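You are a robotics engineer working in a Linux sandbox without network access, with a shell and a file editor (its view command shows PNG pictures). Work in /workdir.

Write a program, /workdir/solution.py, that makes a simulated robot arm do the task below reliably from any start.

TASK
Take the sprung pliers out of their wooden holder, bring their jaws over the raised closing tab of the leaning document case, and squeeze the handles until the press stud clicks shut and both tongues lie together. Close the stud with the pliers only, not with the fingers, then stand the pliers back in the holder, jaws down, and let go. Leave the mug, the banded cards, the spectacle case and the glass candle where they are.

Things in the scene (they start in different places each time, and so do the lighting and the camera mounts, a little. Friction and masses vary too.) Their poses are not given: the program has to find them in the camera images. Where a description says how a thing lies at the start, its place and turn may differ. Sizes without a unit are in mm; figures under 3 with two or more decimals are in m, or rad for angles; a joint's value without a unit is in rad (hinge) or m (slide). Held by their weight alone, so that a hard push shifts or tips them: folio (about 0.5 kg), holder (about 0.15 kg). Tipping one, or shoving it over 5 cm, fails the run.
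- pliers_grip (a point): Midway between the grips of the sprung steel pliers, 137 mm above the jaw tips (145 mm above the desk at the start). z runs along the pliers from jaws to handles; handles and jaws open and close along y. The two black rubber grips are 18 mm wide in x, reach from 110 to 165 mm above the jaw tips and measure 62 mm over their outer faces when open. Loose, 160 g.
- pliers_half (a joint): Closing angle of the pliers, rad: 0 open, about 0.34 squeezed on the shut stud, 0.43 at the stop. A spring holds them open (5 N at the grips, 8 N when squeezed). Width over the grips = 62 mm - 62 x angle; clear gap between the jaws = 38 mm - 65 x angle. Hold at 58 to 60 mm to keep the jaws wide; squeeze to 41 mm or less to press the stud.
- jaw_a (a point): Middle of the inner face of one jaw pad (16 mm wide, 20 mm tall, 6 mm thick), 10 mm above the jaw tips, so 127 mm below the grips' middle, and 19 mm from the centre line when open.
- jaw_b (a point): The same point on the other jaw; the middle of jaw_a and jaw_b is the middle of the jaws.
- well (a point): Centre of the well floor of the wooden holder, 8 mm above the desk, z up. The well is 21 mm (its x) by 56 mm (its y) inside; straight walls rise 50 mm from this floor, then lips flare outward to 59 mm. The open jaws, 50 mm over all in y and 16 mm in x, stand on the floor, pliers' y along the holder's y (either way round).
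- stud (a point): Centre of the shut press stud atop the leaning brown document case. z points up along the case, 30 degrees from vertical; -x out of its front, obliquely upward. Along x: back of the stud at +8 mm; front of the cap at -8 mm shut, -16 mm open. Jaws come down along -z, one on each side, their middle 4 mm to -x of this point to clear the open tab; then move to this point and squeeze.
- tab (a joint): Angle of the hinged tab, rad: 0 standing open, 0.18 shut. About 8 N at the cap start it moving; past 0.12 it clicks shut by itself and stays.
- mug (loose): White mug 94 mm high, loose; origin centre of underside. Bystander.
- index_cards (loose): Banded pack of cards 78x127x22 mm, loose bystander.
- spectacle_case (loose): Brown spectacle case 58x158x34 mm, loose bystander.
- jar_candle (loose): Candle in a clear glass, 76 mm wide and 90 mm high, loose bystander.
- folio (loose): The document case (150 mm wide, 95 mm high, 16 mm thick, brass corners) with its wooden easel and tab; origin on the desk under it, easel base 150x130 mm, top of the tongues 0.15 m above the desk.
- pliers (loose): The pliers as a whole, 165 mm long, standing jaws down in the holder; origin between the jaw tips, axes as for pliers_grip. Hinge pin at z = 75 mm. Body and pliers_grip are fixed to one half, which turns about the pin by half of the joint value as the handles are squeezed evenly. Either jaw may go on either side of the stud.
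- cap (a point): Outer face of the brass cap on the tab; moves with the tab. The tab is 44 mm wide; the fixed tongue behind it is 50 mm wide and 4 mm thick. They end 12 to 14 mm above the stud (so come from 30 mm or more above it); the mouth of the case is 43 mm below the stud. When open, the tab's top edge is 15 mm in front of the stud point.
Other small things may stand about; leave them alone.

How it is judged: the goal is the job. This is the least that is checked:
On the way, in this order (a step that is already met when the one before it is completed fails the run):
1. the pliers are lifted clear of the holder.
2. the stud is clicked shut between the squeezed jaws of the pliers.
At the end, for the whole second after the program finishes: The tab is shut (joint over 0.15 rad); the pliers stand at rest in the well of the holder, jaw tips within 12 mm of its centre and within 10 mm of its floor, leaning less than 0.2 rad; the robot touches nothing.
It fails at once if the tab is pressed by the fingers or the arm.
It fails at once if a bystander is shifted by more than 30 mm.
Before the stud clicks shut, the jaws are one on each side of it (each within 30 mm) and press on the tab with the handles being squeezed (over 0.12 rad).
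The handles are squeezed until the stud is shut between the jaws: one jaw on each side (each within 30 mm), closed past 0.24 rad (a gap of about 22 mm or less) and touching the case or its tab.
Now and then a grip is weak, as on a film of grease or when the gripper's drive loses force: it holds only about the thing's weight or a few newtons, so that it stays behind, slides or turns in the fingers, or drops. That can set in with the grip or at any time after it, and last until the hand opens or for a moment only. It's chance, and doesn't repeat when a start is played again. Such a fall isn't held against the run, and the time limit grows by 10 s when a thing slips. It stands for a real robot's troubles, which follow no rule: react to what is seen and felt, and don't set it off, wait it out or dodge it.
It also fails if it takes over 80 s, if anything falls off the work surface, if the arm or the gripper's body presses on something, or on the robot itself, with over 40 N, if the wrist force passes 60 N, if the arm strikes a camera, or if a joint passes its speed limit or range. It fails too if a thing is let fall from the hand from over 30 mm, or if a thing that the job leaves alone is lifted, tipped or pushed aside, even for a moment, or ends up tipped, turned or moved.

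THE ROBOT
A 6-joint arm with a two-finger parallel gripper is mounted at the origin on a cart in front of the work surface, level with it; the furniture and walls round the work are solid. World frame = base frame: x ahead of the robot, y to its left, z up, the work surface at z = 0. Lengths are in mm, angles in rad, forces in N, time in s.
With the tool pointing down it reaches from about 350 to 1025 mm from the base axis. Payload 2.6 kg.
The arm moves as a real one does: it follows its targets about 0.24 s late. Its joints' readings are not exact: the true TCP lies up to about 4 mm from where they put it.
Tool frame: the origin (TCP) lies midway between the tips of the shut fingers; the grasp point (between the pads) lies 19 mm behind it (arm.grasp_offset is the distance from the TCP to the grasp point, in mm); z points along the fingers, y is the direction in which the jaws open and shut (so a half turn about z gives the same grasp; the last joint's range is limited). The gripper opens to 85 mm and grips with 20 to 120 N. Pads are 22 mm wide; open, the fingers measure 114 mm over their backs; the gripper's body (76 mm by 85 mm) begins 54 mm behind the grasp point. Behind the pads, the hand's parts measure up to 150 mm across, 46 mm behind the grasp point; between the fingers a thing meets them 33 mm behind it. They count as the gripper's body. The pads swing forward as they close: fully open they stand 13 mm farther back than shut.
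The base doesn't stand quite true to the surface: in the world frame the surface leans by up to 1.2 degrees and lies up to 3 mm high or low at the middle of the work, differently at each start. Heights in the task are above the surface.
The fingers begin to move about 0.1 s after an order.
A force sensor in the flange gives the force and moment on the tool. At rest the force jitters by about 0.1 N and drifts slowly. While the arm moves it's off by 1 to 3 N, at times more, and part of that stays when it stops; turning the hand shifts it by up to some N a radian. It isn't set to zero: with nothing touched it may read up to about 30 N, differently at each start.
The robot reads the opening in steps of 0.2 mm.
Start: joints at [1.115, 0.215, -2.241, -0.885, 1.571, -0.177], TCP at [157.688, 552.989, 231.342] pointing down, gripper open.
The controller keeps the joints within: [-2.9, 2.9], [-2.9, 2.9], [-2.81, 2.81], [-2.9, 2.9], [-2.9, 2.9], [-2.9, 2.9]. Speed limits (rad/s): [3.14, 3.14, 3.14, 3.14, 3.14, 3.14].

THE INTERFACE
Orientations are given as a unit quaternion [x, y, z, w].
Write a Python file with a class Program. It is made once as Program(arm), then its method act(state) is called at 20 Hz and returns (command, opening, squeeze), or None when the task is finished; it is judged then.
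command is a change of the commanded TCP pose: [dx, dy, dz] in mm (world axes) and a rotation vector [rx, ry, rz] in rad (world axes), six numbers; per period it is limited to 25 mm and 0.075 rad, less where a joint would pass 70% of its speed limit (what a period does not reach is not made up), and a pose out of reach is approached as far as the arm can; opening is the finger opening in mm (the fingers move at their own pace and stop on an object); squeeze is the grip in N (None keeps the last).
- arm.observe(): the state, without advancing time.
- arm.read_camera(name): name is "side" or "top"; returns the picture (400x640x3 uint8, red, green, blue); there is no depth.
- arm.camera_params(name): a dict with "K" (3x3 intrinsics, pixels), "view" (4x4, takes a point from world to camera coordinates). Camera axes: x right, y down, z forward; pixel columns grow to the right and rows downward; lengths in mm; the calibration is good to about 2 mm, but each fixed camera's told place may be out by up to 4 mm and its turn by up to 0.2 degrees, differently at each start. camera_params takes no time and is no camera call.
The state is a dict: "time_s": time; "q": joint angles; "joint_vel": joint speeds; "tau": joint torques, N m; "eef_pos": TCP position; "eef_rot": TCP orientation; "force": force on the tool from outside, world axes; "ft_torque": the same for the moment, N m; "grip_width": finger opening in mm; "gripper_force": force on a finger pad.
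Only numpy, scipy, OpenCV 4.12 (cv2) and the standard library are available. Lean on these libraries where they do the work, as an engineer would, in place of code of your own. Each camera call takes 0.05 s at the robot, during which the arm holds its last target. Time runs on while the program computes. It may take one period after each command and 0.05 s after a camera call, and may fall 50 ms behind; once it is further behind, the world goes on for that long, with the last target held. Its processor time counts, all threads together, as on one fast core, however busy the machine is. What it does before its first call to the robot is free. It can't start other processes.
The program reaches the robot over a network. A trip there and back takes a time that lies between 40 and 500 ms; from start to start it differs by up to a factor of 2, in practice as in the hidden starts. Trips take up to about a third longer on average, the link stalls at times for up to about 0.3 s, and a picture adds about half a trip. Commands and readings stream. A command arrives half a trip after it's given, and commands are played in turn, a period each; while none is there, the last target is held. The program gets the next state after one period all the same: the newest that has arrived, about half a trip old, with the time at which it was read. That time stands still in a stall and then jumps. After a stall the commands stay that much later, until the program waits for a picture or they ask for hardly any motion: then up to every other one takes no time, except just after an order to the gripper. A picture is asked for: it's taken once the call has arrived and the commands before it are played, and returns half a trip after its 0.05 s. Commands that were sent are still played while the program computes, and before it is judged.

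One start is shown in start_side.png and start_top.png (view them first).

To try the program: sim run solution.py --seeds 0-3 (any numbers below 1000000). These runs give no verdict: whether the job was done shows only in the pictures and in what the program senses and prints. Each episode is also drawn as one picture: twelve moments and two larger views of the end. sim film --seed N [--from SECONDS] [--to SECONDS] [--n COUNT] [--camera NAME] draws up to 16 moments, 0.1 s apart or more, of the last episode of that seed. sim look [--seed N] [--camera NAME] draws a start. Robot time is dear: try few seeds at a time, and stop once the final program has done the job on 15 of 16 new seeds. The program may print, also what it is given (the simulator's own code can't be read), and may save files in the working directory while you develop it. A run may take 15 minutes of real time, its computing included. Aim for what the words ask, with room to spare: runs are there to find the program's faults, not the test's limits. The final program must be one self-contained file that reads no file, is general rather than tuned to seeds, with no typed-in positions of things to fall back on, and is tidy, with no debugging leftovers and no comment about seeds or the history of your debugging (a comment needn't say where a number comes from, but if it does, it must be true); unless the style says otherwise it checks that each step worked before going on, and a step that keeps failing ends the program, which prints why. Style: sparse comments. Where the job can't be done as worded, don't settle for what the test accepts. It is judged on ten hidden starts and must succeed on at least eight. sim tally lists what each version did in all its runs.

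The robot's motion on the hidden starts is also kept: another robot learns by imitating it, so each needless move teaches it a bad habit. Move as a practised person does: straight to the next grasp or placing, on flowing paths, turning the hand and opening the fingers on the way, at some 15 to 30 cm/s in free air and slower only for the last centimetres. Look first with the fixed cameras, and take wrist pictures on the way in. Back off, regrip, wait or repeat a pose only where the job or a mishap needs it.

View /workdir/start_side.png

View /workdir/start_top.png

```bash
cd /workdir; ls -la; sim --help; sim run --help; sim look --help; sim film --help; nproc; python3 -c "import matplotlib, PIL"
```

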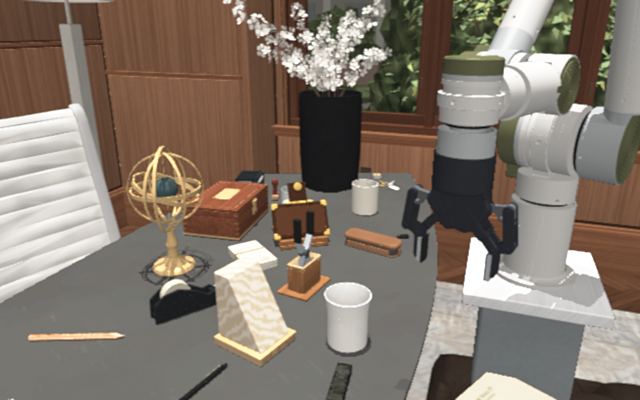

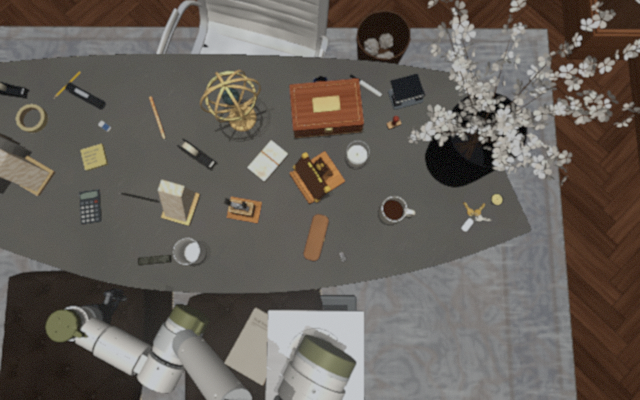

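```text
total 744
drwxr-xr-x  3 agent agent   4096 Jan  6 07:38 .
drwxr-xr-x 23 root  root    4096 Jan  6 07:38 ..
drwxr-xr-x  2 agent agent   4096 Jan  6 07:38 pics
-rw-r--r--  1 agent agent 333489 Jan  1  1970 start_side.png
-rw-r--r--  1 agent agent 409721 Jan  1  1970 start_top.png
usage: sim [-h] {run,look,film,tally} ...

positional arguments:
  {run,look,film,tally}

options:
  -h, --help            show this help message and exit
usage: sim run [-h] [--seeds SEEDS] [--film] program

positional arguments:
  program

options:
  -h, --help     show this help message and exit
  --seeds SEEDS
  --film
usage: sim look [-h] [--seed SEED] [--camera CAMERA]

options:
  -h, --help       show this help message and exit
  --seed SEED
  --camera CAMERA
usage: sim film [-h] [--seed SEED] [--from START] [--to STOP] [--n N]
                [--camera CAMERA]

options:
  -h, --help       show this help message and exit
  --seed SEED
  --from START
  --to STOP
  --n N
  --camera CAMERA
4
Traceback (most recent call last):
  File "<string>", line 1, in <module>
    import matplotlib, PIL
ModuleNotFoundError: No module named 'matplotlib'
```

```bash
cd /workdir; sim look --seed 1; sim look --seed 1 --camera top; ls pics; python3 -c "import cv2,scipy,numpy;print(cv2.__version__,scipy.__version__,numpy.__version__)"; python3 -c "
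import cv2;print(cv2.imread('start_top.png').shape)"; sim tally
```

```text
picture: /workdir/pics/look_1.png
picture: /workdir/pics/look_2.png
look_1.png
look_2.png
4.12.0 1.16.1 2.3.5
(400, 640, 3)
no runs yet
```

View /workdir/pics/look_1.png

View /workdir/pics/look_2.png

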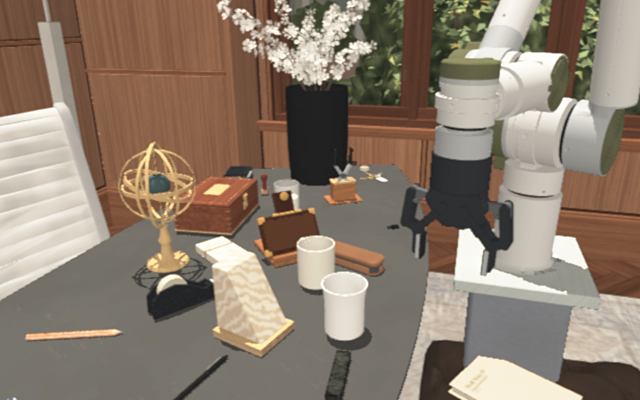

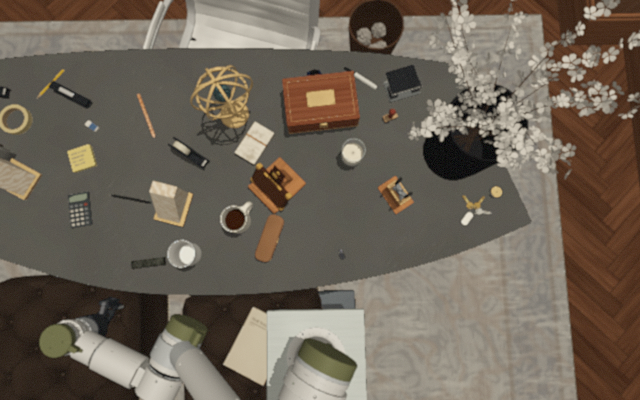

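```bash
cd /workdir; mkdir -p data dev; cat > dev/collect.py <<'E'
import numpy as np, pickle, os, time
class Program:
    def __init__(s, arm):
        s.arm=arm
    def act(s, st):
        a=s.arm
        d={'st':st}
        for c in ('side','top'):
            d[c]=[a.read_camera(c) for _ in range(2)]
            d[c+'_p']=a.camera_params(c)
        print({k:np.round(v,3) for k,v in st.items()}, a.observe()['time_s'], a.grasp_offset,[x for x in dir(a) if x[0]!='_'])
        n='/workdir/data/c_%d.pkl'%(time.time()*1000)
        pickle.dump(d,open(n,'wb')); print(n)
        return None
E
time sim run dev/collect.py --seeds 0-11; ls data pics
```

```text
seed 0: ran (3.08 s)
  peaks (forces smoothed over 0.04 s; joint_speed as a share of its limit): {'wrist_N': 1.21, 'joint_speed': 0.01}
  printed:
    {'time_s': np.float64(0.0), 'q': array([ 1.116,  0.221, -2.246, -0.881,  1.571, -0.178]), 'joint_vel': array([-0.   ,  0.007, -0.01 ,  0.007, -0.002, -0.   ]), 'tau': array([-2.5000e-01, -3.5376e+01,  2.1364e+01, -6.5050e+00, -3.0000e-03,
            1.0000e-02]), 'eef_pos': array([155.659, 549.036, 224.575]), 'eef_rot': array([ 0.798,  0.602, -0.007,  0.003]), 'force': array([  9.582,  18.637, -31.232]), 'ft_torque': array([ 0.492, -0.593, -0.202]), 'gripper_force': np.float64(0.0), 'grip_width': np.float64(85.377)} 1.65 18.700000000000003 ['Unreachable', 'camera_params', 'grasp_offset', 'observe', 'read_camera']
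    /workdir/data/c_1799221183937.pkl
seed 1: ran (3.16 s)
  peaks (forces smoothed over 0.04 s; joint_speed as a share of its limit): {'wrist_N': 0.06, 'joint_speed': 0.0}
  printed:
    {'time_s': np.float64(0.0), 'q': array([ 1.116,  0.215, -2.247, -0.881,  1.571, -0.177]), 'joint_vel': array([-0.   ,  0.   , -0.002, -0.001,  0.001,  0.001]), 'tau': array([-1.0070e+00, -5.6726e+01,  2.1888e+01, -6.5240e+00,  1.5000e-02,
            2.4000e-02]), 'eef_pos': array([155.727, 549.27 , 227.522]), 'eef_rot': array([ 0.798,  0.602, -0.005,  0.002]), 'force': array([  2.836, -17.61 ,  -8.049]), 'ft_torque': array([-0.199,  0.062, -0.196]), 'gripper_force': np.float64(0.0), 'grip_width': np.float64(85.377)} 1.7083 18.700000000000003 ['Unreachable', 'camera_params', 'grasp_offset', 'observe', 'read_camera']
    /workdir/data/c_1799221183068.pkl
seed 2: ran (2.68 s)
  peaks (forces smoothed over 0.04 s; joint_speed as a share of its limit): {'wrist_N': 0.06, 'joint_speed': 0.0}
  printed:
    {'time_s': np.float64(0.0), 'q': array([ 1.116,  0.215, -2.247, -0.881,  1.571, -0.177]), 'joint_vel': array([-0.001, -0.001,  0.   ,  0.001,  0.001, -0.001]), 'tau': array([-7.1000e-02, -5.7684e+01,  2.1408e+01, -6.5220e+00,  2.0000e-03,
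           -1.9000e-02]), 'eef_pos': array([155.872, 549.296, 227.581]), 'eef_rot': array([ 0.798,  0.602, -0.005,  0.002]), 'force': array([ -0.714,  -6.84 , -26.76 ]), 'ft_torque': array([ 0.206,  0.377, -0.101]), 'gripper_force': np.float64(0.0), 'grip_width': np.float64(85.377)} 1.2833 18.700000000000003 ['Unreachable', 'camera_params', 'grasp_offset', 'observe', 'read_camera']
    /workdir/data/c_1799221183660.pkl
seed 3: ran (2.81 s)
  peaks (forces smoothed over 0.04 s; joint_speed as a share of its limit): {'wrist_N': 0.06, 'joint_speed': 0.0}
  printed:
    {'time_s': np.float64(0.0), 'q': array([ 1.115,  0.215, -2.247, -0.881,  1.571, -0.178]), 'joint_vel': array([-0.001,  0.001, -0.001,  0.001, -0.   , -0.   ]), 'tau': array([ 7.5800e-01, -5.7714e+01,  2.1401e+01, -6.4840e+00,  2.9000e-02,
           -4.0000e-03]), 'eef_pos': array([155.977, 549.261, 227.578]), 'eef_rot': array([ 0.798,  0.602, -0.005,  0.002]), 'force': array([ 8.749, -0.122,  0.648]), 'ft_torque': array([-0.003, -0.114, -0.058]), 'gripper_force': np.float64(0.0), 'grip_width': np.float64(85.377)} 1.4083 18.700000000000003 ['Unreachable', 'camera_params', 'grasp_offset', 'observe', 'read_camera']
    /workdir/data/c_1799221183828.pkl
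seed 4: ran (3.2 s)
  peaks (forces smoothed over 0.04 s; joint_speed as a share of its limit): {'wrist_N': 0.06, 'joint_speed': 0.0}
  printed:
    {'time_s': np.float64(0.0), 'q': array([ 1.116,  0.215, -2.247, -0.881,  1.571, -0.178]), 'joint_vel': array([ 0.   ,  0.001, -0.002,  0.   , -0.   ,  0.   ]), 'tau': array([-7.8000e-01, -5.6768e+01,  2.1871e+01, -6.5160e+00, -2.8000e-02,
           -1.4000e-02]), 'eef_pos': array([155.754, 549.257, 227.517]), 'eef_rot': array([ 0.798,  0.602, -0.005,  0.002]), 'force': array([-21.676,  -1.734,  -6.602]), 'ft_torque': array([ 0.023,  0.679, -0.241]), 'gripper_force': np.float64(0.0), 'grip_width': np.float64(85.377)} 1.7583 18.700000000000003 ['Unreachable', 'camera_params', 'grasp_offset', 'observe', 'read_camera']
    /workdir/data/c_1799221190633.pkl
seed 5: ran (2.78 s)
  peaks (forces smoothed over 0.04 s; joint_speed as a share of its limit): {'wrist_N': 0.05, 'joint_speed': 0.0}
  printed:
    {'time_s': np.float64(0.0), 'q': array([ 1.116,  0.215, -2.247, -0.881,  1.571, -0.178]), 'joint_vel': array([ 0.   ,  0.002, -0.001,  0.   ,  0.   , -0.   ]), 'tau': array([-2.4000e-02, -5.7803e+01,  2.1349e+01, -6.5010e+00, -4.0000e-02,
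            1.2000e-02]), 'eef_pos': array([155.85 , 549.308, 227.592]), 'eef_rot': array([ 0.798,  0.602, -0.005,  0.002]), 'force': array([  4.357, -21.955,  -4.26 ]), 'ft_torque': array([-1.288, -0.435,  0.915]), 'gripper_force': np.float64(0.0), 'grip_width': np.float64(85.377)} 1.375 18.700000000000003 ['Unreachable', 'camera_params', 'grasp_offset', 'observe', 'read_camera']
    /workdir/data/c_1799221190552.pkl
seed 6: ran (3.17 s)
  peaks (forces smoothed over 0.04 s; joint_speed as a share of its limit): {'wrist_N': 0.06, 'joint_speed': 0.0}
  printed:
    {'time_s': np.float64(0.0), 'q': array([ 1.116,  0.215, -2.241, -0.881,  1.571, -0.177]), 'joint_vel': array([ 0.001,  0.001,  0.   , -0.001, -0.   ,  0.001]), 'tau': array([-9.2000e-01, -5.7260e+01,  3.1289e+01, -6.5770e+00,  1.4000e-02,
            1.2000e-02]), 'eef_pos': array([157.065, 551.938, 230.152]), 'eef_rot': array([ 0.798,  0.602, -0.002,  0.001]), 'force': array([-9.82 , 24.732,  2.771]), 'ft_torque': array([0.647, 0.226, 0.226]), 'gripper_force': np.float64(0.0), 'grip_width': np.float64(85.377)} 1.75 18.700000000000003 ['Unreachable', 'camera_params', 'grasp_offset', 'observe', 'read_camera']
    /workdir/data/c_1799221191628.pkl
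seed 7: ran (2.58 s)
  peaks (forces smoothed over 0.04 s; joint_speed as a share of its limit): {'wrist_N': 0.05, 'joint_speed': 0.0}
  printed:
    {'time_s': np.float64(0.0), 'q': array([ 1.115,  0.215, -2.241, -0.881,  1.571, -0.178]), 'joint_vel': array([ 0.001, -0.   ,  0.001,  0.   ,  0.002, -0.001]), 'tau': array([ 3.5500e-01, -5.8134e+01,  3.0808e+01, -6.5430e+00, -1.9000e-02,
           -3.6000e-02]), 'eef_pos': array([157.206, 551.9  , 230.147]), 'eef_rot': array([ 0.798,  0.602, -0.002,  0.001]), 'force': array([  5.184, -17.383,   1.951]), 'ft_torque': array([-0.37 , -0.111,  0.029]), 'gripper_force': np.float64(0.0), 'grip_width': np.float64(85.377)} 1.2 18.700000000000003 ['Unreachable', 'camera_params', 'grasp_offset', 'observe', 'read_camera']
    /workdir/data/c_1799221191723.pkl
seed 8: ran (2.98 s)
  peaks (forces smoothed over 0.04 s; joint_speed as a share of its limit): {'wrist_N': 1.21, 'joint_speed': 0.0}
  printed:
    {'time_s': np.float64(0.0), 'q': array([ 1.116,  0.221, -2.246, -0.881,  1.571, -0.177]), 'joint_vel': array([-0.001,  0.008, -0.009,  0.007, -0.   ,  0.   ]), 'tau': array([-5.5800e-01, -3.4901e+01,  2.1623e+01, -6.4510e+00, -2.7000e-02,
           -9.0000e-03]), 'eef_pos': array([155.585, 548.997, 224.569]), 'eef_rot': array([ 0.798,  0.602, -0.007,  0.003]), 'force': array([-0.331,  1.03 , 15.649]), 'ft_torque': array([-0.176,  0.217, -0.016]), 'gripper_force': np.float64(0.0), 'grip_width': np.float64(85.377)} 1.5833 18.700000000000003 ['Unreachable', 'camera_params', 'grasp_offset', 'observe', 'read_camera']
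    /workdir/data/c_1799221197906.pkl
seed 9: ran (2.73 s)
  peaks (forces smoothed over 0.04 s; joint_speed as a share of its limit): {'wrist_N': 0.06, 'joint_speed': 0.0}
  printed:
    {'time_s': np.float64(0.0), 'q': array([ 1.116,  0.215, -2.241, -0.881,  1.571, -0.177]), 'joint_vel': array([ 0.   , -0.001,  0.   , -0.   ,  0.   , -0.001]), 'tau': array([-5.3900e-01, -5.6860e+01,  3.1486e+01, -6.6250e+00, -3.7000e-02,
            3.4000e-02]), 'eef_pos': array([157.059, 551.947, 230.159]), 'eef_rot': array([ 0.798,  0.602, -0.002,  0.001]), 'force': array([ -9.712,  -6.504, -13.942]), 'ft_torque': array([ 0.188, -0.299,  0.005]), 'gripper_force': np.float64(0.0), 'grip_width': np.float64(85.377)} 1.3 18.700000000000003 ['Unreachable', 'camera_params', 'grasp_offset', 'observe', 'read_camera']
    /workdir/data/c_1799221198290.pkl
seed 10: ran (3.03 s)
  peaks (forces smoothed over 0.04 s; joint_speed as a share of its limit): {'wrist_N': 0.07, 'joint_speed': 0.0}
  printed:
    {'time_s': np.float64(0.0), 'q': array([ 1.116,  0.215, -2.241, -0.881,  1.571, -0.178]), 'joint_vel': array([ 0.002, -0.   ,  0.001,  0.   ,  0.001,  0.   ]), 'tau': array([-5.5500e-01, -5.7433e+01,  3.1182e+01, -6.5790e+00,  2.1000e-02,
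            1.0000e-03]), 'eef_pos': array([157.051, 551.936, 230.13 ]), 'eef_rot': array([ 0.798,  0.602, -0.002,  0.001]), 'force': array([ 6.154, 32.197, 18.764]), 'ft_torque': array([-1.22 , -0.236,  0.814]), 'gripper_force': np.float64(0.0), 'grip_width': np.float64(85.377)} 1.5583 18.700000000000003 ['Unreachable', 'camera_params', 'grasp_offset', 'observe', 'read_camera']
    /workdir/data/c_1799221198488.pkl
seed 11: ran (3.0 s)
  peaks (forces smoothed over 0.04 s; joint_speed as a share of its limit): {'wrist_N': 0.06, 'joint_speed': 0.0}
  printed:
    {'time_s': np.float64(0.0), 'q': array([ 1.115,  0.215, -2.241, -0.881,  1.571, -0.177]), 'joint_vel': array([ 0.002, -0.001, -0.   , -0.001,  0.   , -0.   ]), 'tau': array([ 1.3100e-01, -5.7295e+01,  3.1238e+01, -6.5460e+00,  2.8000e-02,
           -5.4000e-02]), 'eef_pos': array([157.185, 551.9  , 230.145]), 'eef_rot': array([ 0.798,  0.602, -0.002,  0.001]), 'force': array([-14.512,   9.218, -11.024]), 'ft_torque': array([-0.152, -0.064,  0.151]), 'gripper_force': np.float64(0.0), 'grip_width': np.float64(85.377)} 1.5917 18.700000000000003 ['Unreachable', 'camera_params', 'grasp_offset', 'observe', 'read_camera']
    /workdir/data/c_1799221198324.pkl
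12 run
data:
c_1799221183068.pkl
c_1799221183660.pkl
c_1799221183828.pkl
c_1799221183937.pkl
c_1799221190552.pkl
c_1799221190633.pkl
c_1799221191628.pkl
c_1799221191723.pkl
c_1799221197906.pkl
c_1799221198290.pkl
c_1799221198324.pkl
c_1799221198488.pkl

pics:
look_1.png
look_2.png

real	0m21.806s
user	0m0.023s
sys	0m0.004s
```

```bash
cd /workdir; cat > dev/ren.py <<'E'
import os
m={0:183937,1:183068,2:183660,3:183828,4:190633,5:190552,6:191628,7:191723,8:197906,9:198290,10:198488,11:198324}
for k,v in m.items(): os.rename(f'data/c_1799221{v}.pkl',f'data/s{k}.pkl')
E
python3 dev/ren.py
cat > dev/v1.py <<'E'
import pickle,numpy as np,cv2
np.set_printoptions(precision=3,suppress=True)
T=[];S=[]
for i in range(12):
    d=pickle.load(open(f'data/s{i}.pkl','rb'))
    for c in('side','top'):
        V=np.array(d[c+'_p']['view']);
        if i<3: print(c,np.array(d[c+'_p']['K']),V,-V[:3,:3].T@V[:3,3],np.std(d[c][0].astype(float)-d[c][1]))
    T.append(cv2.resize(d['top'][0][110:280,190:450],None,fx=2,fy=2,interpolation=cv2.INTER_CUBIC))
    S.append(cv2.resize(d['side'][0][140:330,190:450],None,fx=2,fy=2,interpolation=cv2.INTER_CUBIC))
for n,L in(('T',T),('S',S)):
    cv2.imwrite(f'pics/{n}.png',np.vstack([np.hstack(L[i*3:i*3+3]) for i in range(4)])[...,::-1])
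E
python3 dev/v1.py
```

View /workdir/pics/T.png

View /workdir/pics/S.png

```text
side [[488.145   0.    325.924]
 [  0.    488.145 194.434]
 [  0.      0.      1.   ]] [[  -0.953   -0.301   -0.018  480.431]
 [  -0.082    0.314   -0.946  160.196]
 [   0.291   -0.9     -0.324 1187.908]
 [   0.       0.       0.       1.   ]] [ 125.862 1164.055  544.736] 1.8973061438524796
top [[445.117   0.    323.184]
 [  0.    445.117 198.218]
 [  0.      0.      1.   ]] [[   0.004   -1.      -0.009  -11.081]
 [  -0.987   -0.003   -0.16   543.065]
 [   0.16     0.009   -0.987 1433.451]
 [   0.       0.       0.       1.   ]] [ 306.666  -23.1   1501.748] 2.3826879089566986
side [[488.145   0.    325.924]
 [  0.    488.145 194.434]
 [  0.      0.      1.   ]] [[  -0.958   -0.286    0.008  477.518]
 [  -0.104    0.322   -0.941  160.656]
 [   0.266   -0.903   -0.338 1208.951]
 [   0.       0.       0.       1.   ]] [ 152.383 1175.852  556.372] 0.7751763827482488
top [[445.117   0.    323.184]
 [  0.    445.117 198.218]
 [  0.      0.      1.   ]] [[  -0.019   -1.       0.006  -18.996]
 [  -0.992    0.018   -0.121  512.732]
 [   0.121   -0.008   -0.993 1447.621]
 [   0.       0.       0.       1.   ]] [ 333.198  -16.189 1499.193] 2.529047552729046
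side [[488.145   0.    325.924]
 [  0.    488.145 194.434]
 [  0.      0.      1.   ]] [[  -0.952   -0.304   -0.03   508.606]
 [  -0.075    0.33    -0.941  155.143]
 [   0.296   -0.894   -0.337 1183.944]
 [   0.       0.       0.       1.   ]] [ 145.783 1161.28   560.936] 0.793516737310243
top [[445.117   0.    323.184]
 [  0.    445.117 198.218]
 [  0.      0.      1.   ]] [[  -0.029   -0.999   -0.021   -5.699]
 [  -0.987    0.032   -0.159  526.41 ]
 [   0.159    0.016   -0.987 1456.462]
 [   0.       0.       0.       1.   ]] [ 287.558  -45.516 1521.073] 2.461850492260986
```

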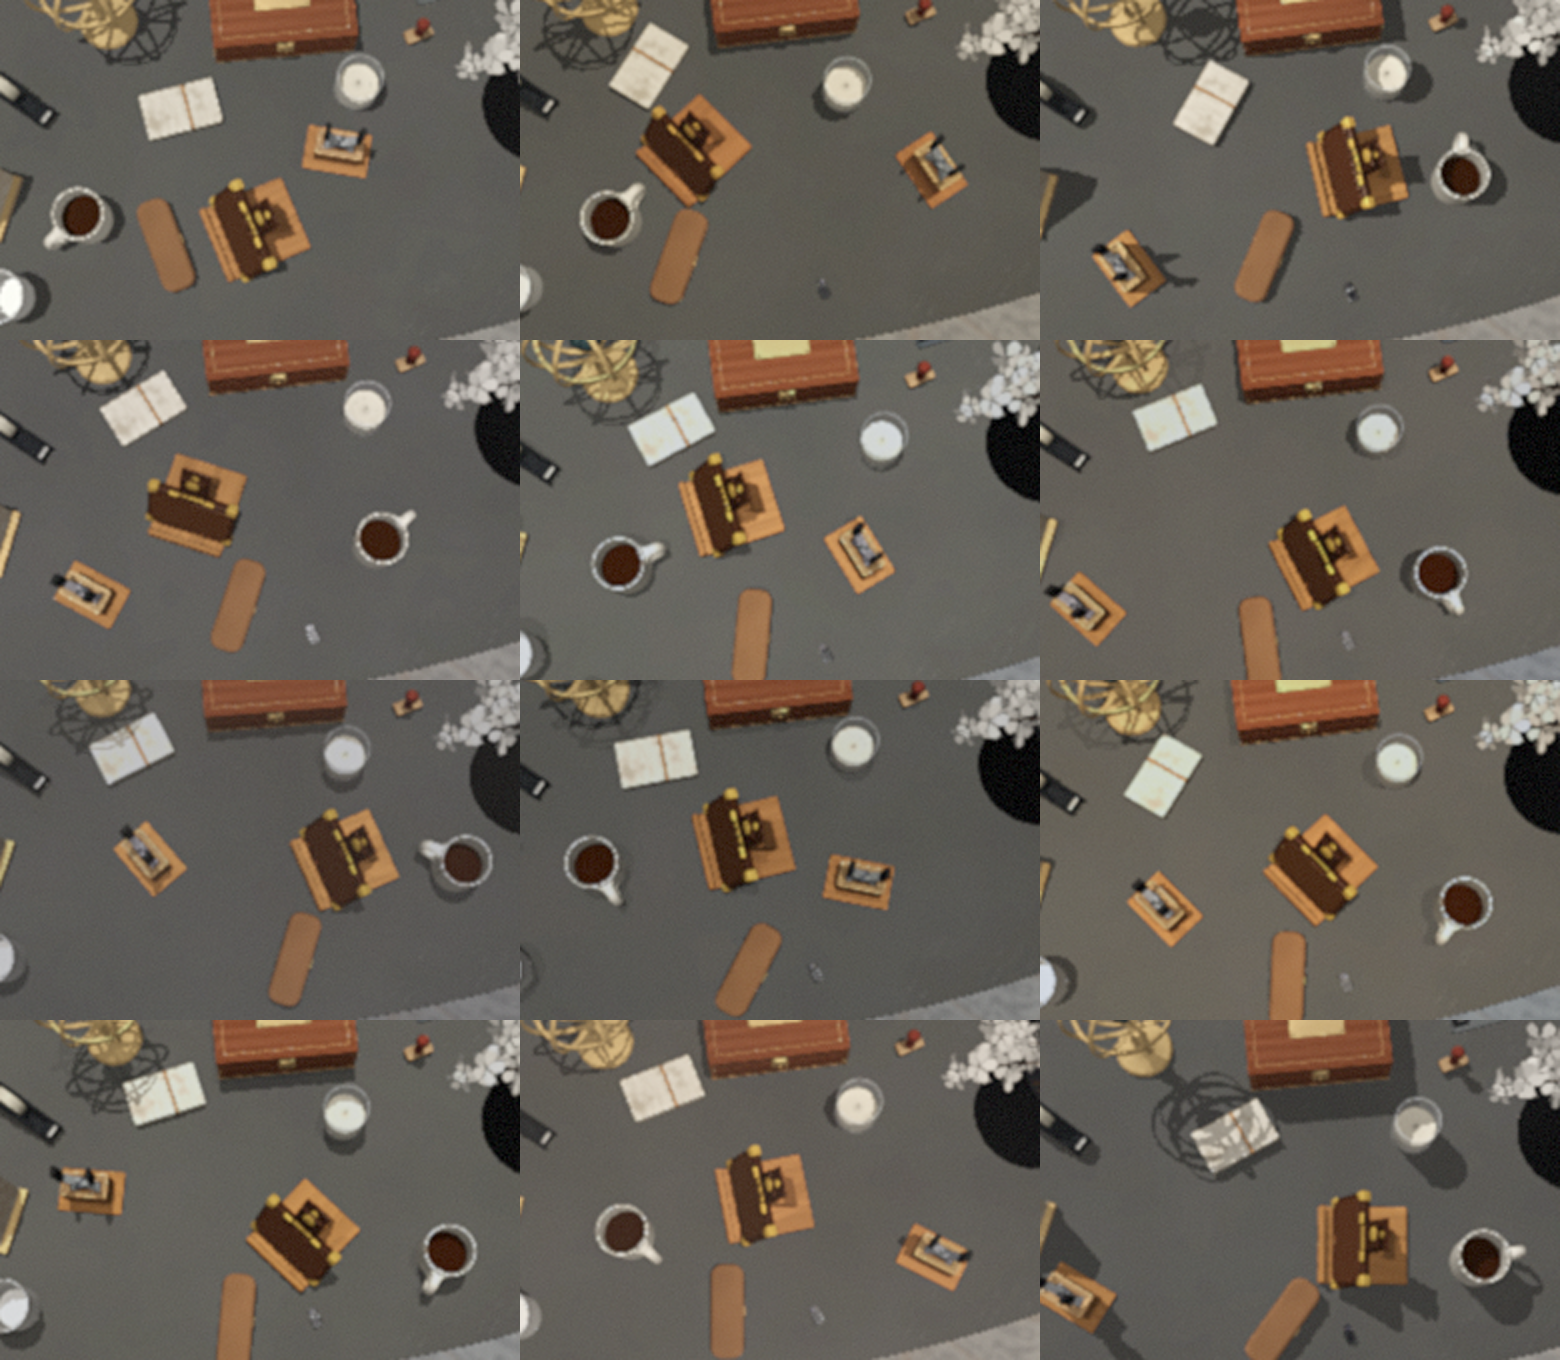

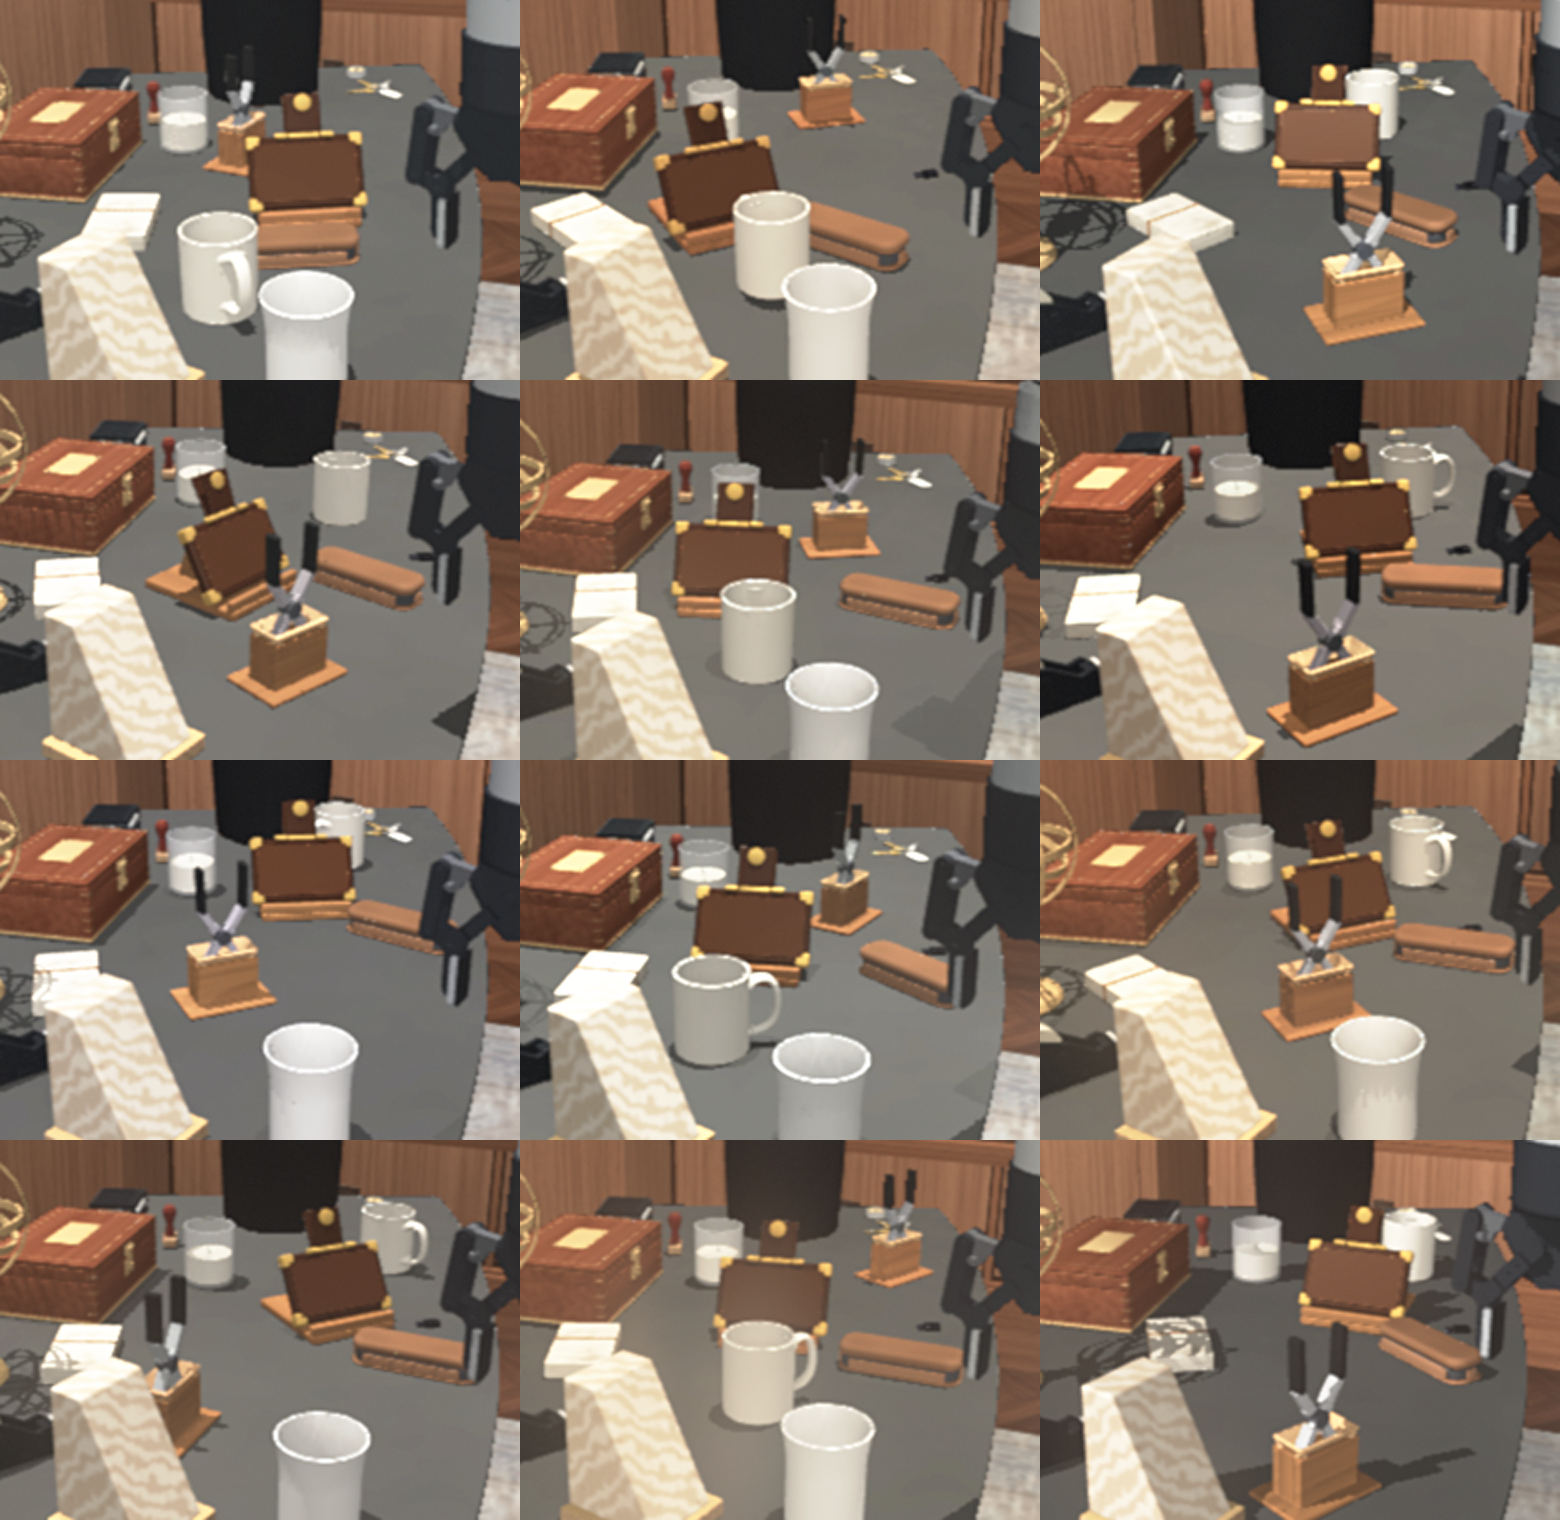

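```bash
cd /workdir; cat > dev/v2.py <<'E'
import pickle,numpy as np,cv2
def crop(i,c,x,y,r=40,f=6):
    d=pickle.load(open(f'data/s{i}.pkl','rb'))
    im=np.mean(d[c],0).astype(np.uint8)
    return cv2.resize(im[y-r:y+r,x-r:x+r],(520,520),interpolation=cv2.INTER_LANCZOS4)
L=[crop(3,'side',300,220),crop(9,'side',350,208),crop(2,'side',335,205),
crop(3,'top',288,192,32),crop(10,'top',312,198,32),crop(11,'top',352,218,32),
crop(5,'side',335,270,55),crop(3,'side',335,255,50),crop(10,'top',397,228,25)]
cv2.imwrite('pics/Z.png',np.vstack([np.hstack(L[i*3:i*3+3]) for i in range(3)])[...,::-1])
E
python3 dev/v2.py; sim film --seed 3 --n 2; sim look --seed 3 --camera foo
```

View /workdir/pics/Z.png

```text
picture: /workdir/pics/part_0_3.png
refused: cameras: side, top
```

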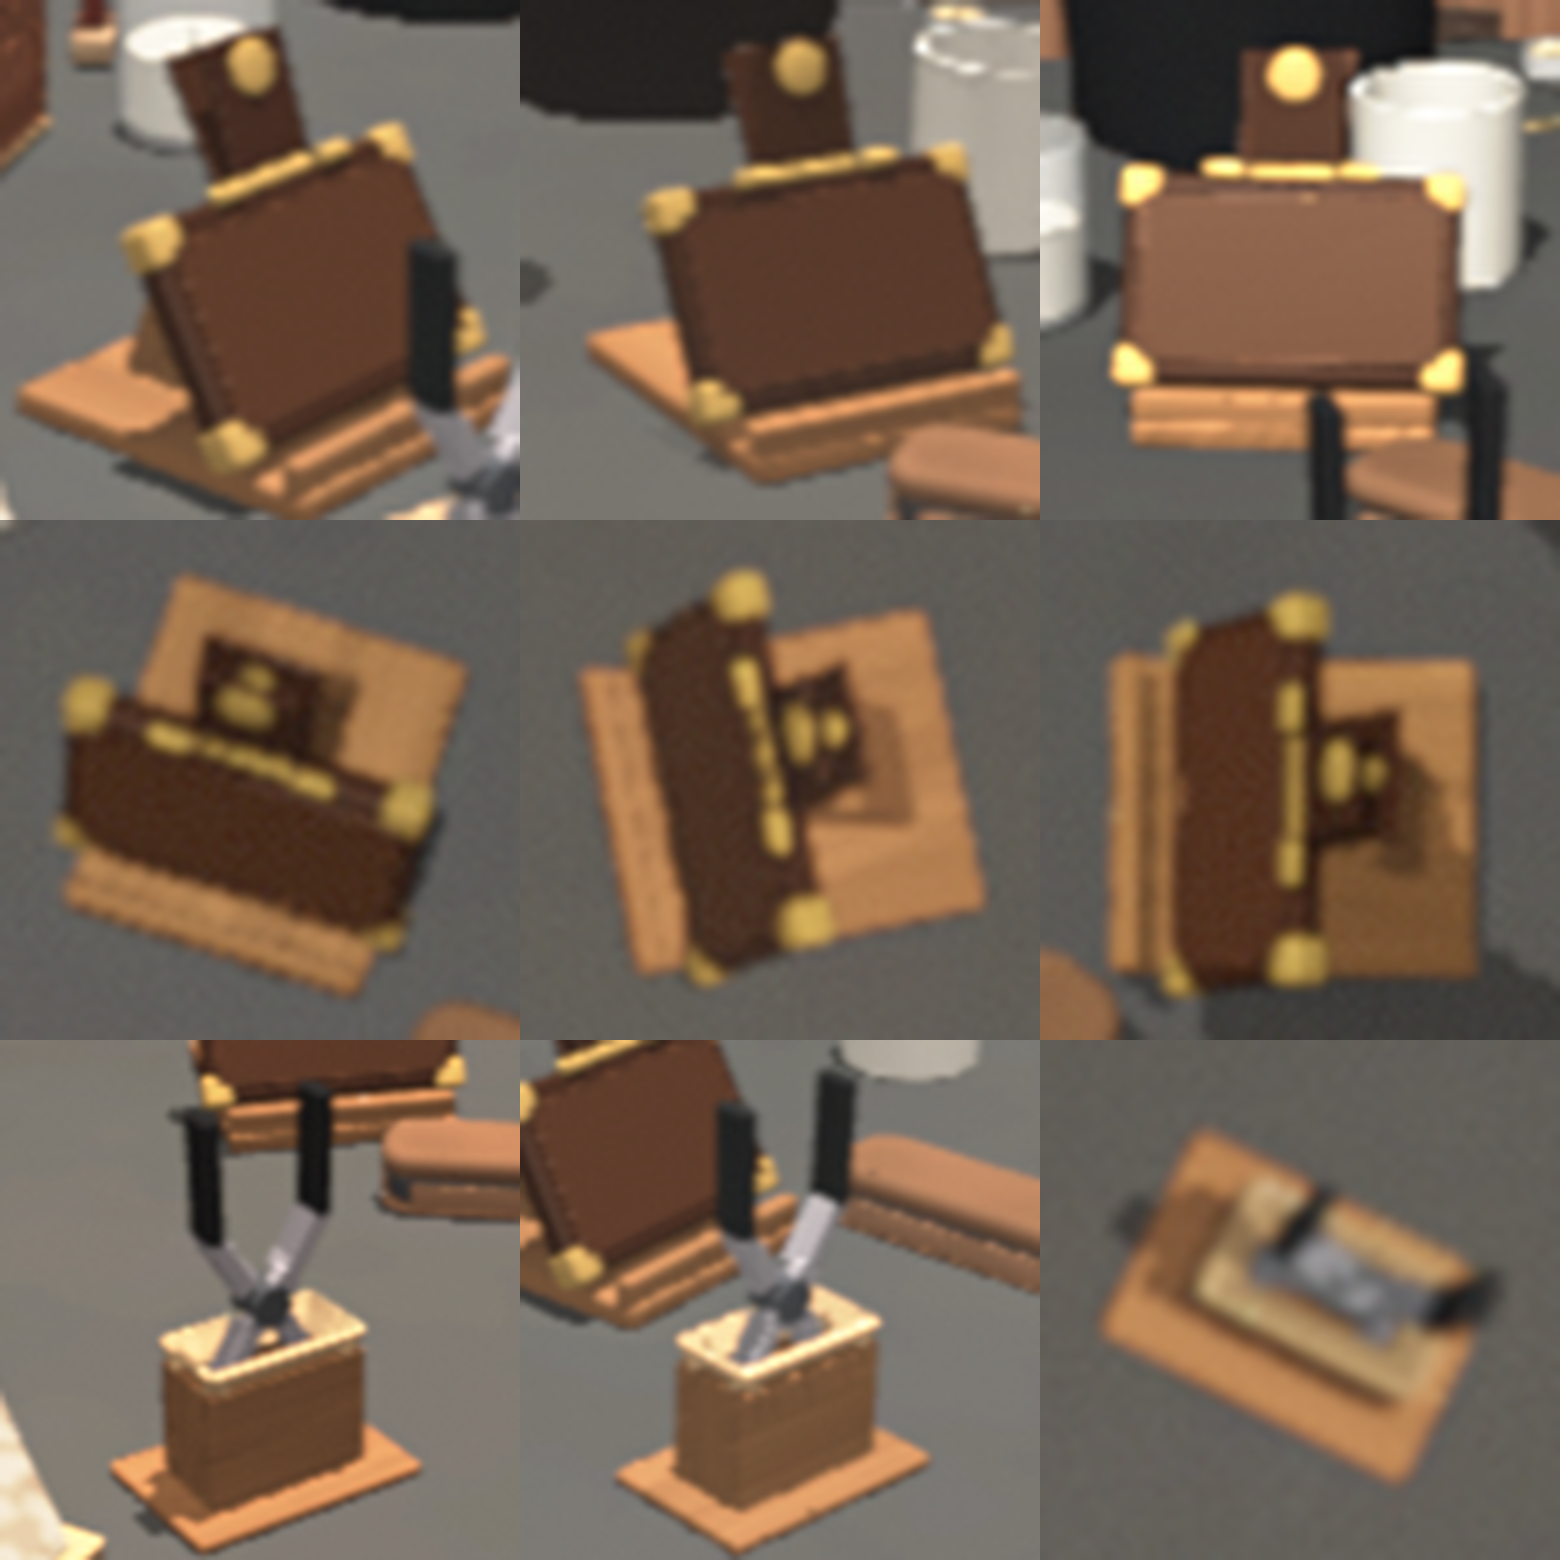

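View /workdir/pics/part_0_3.png

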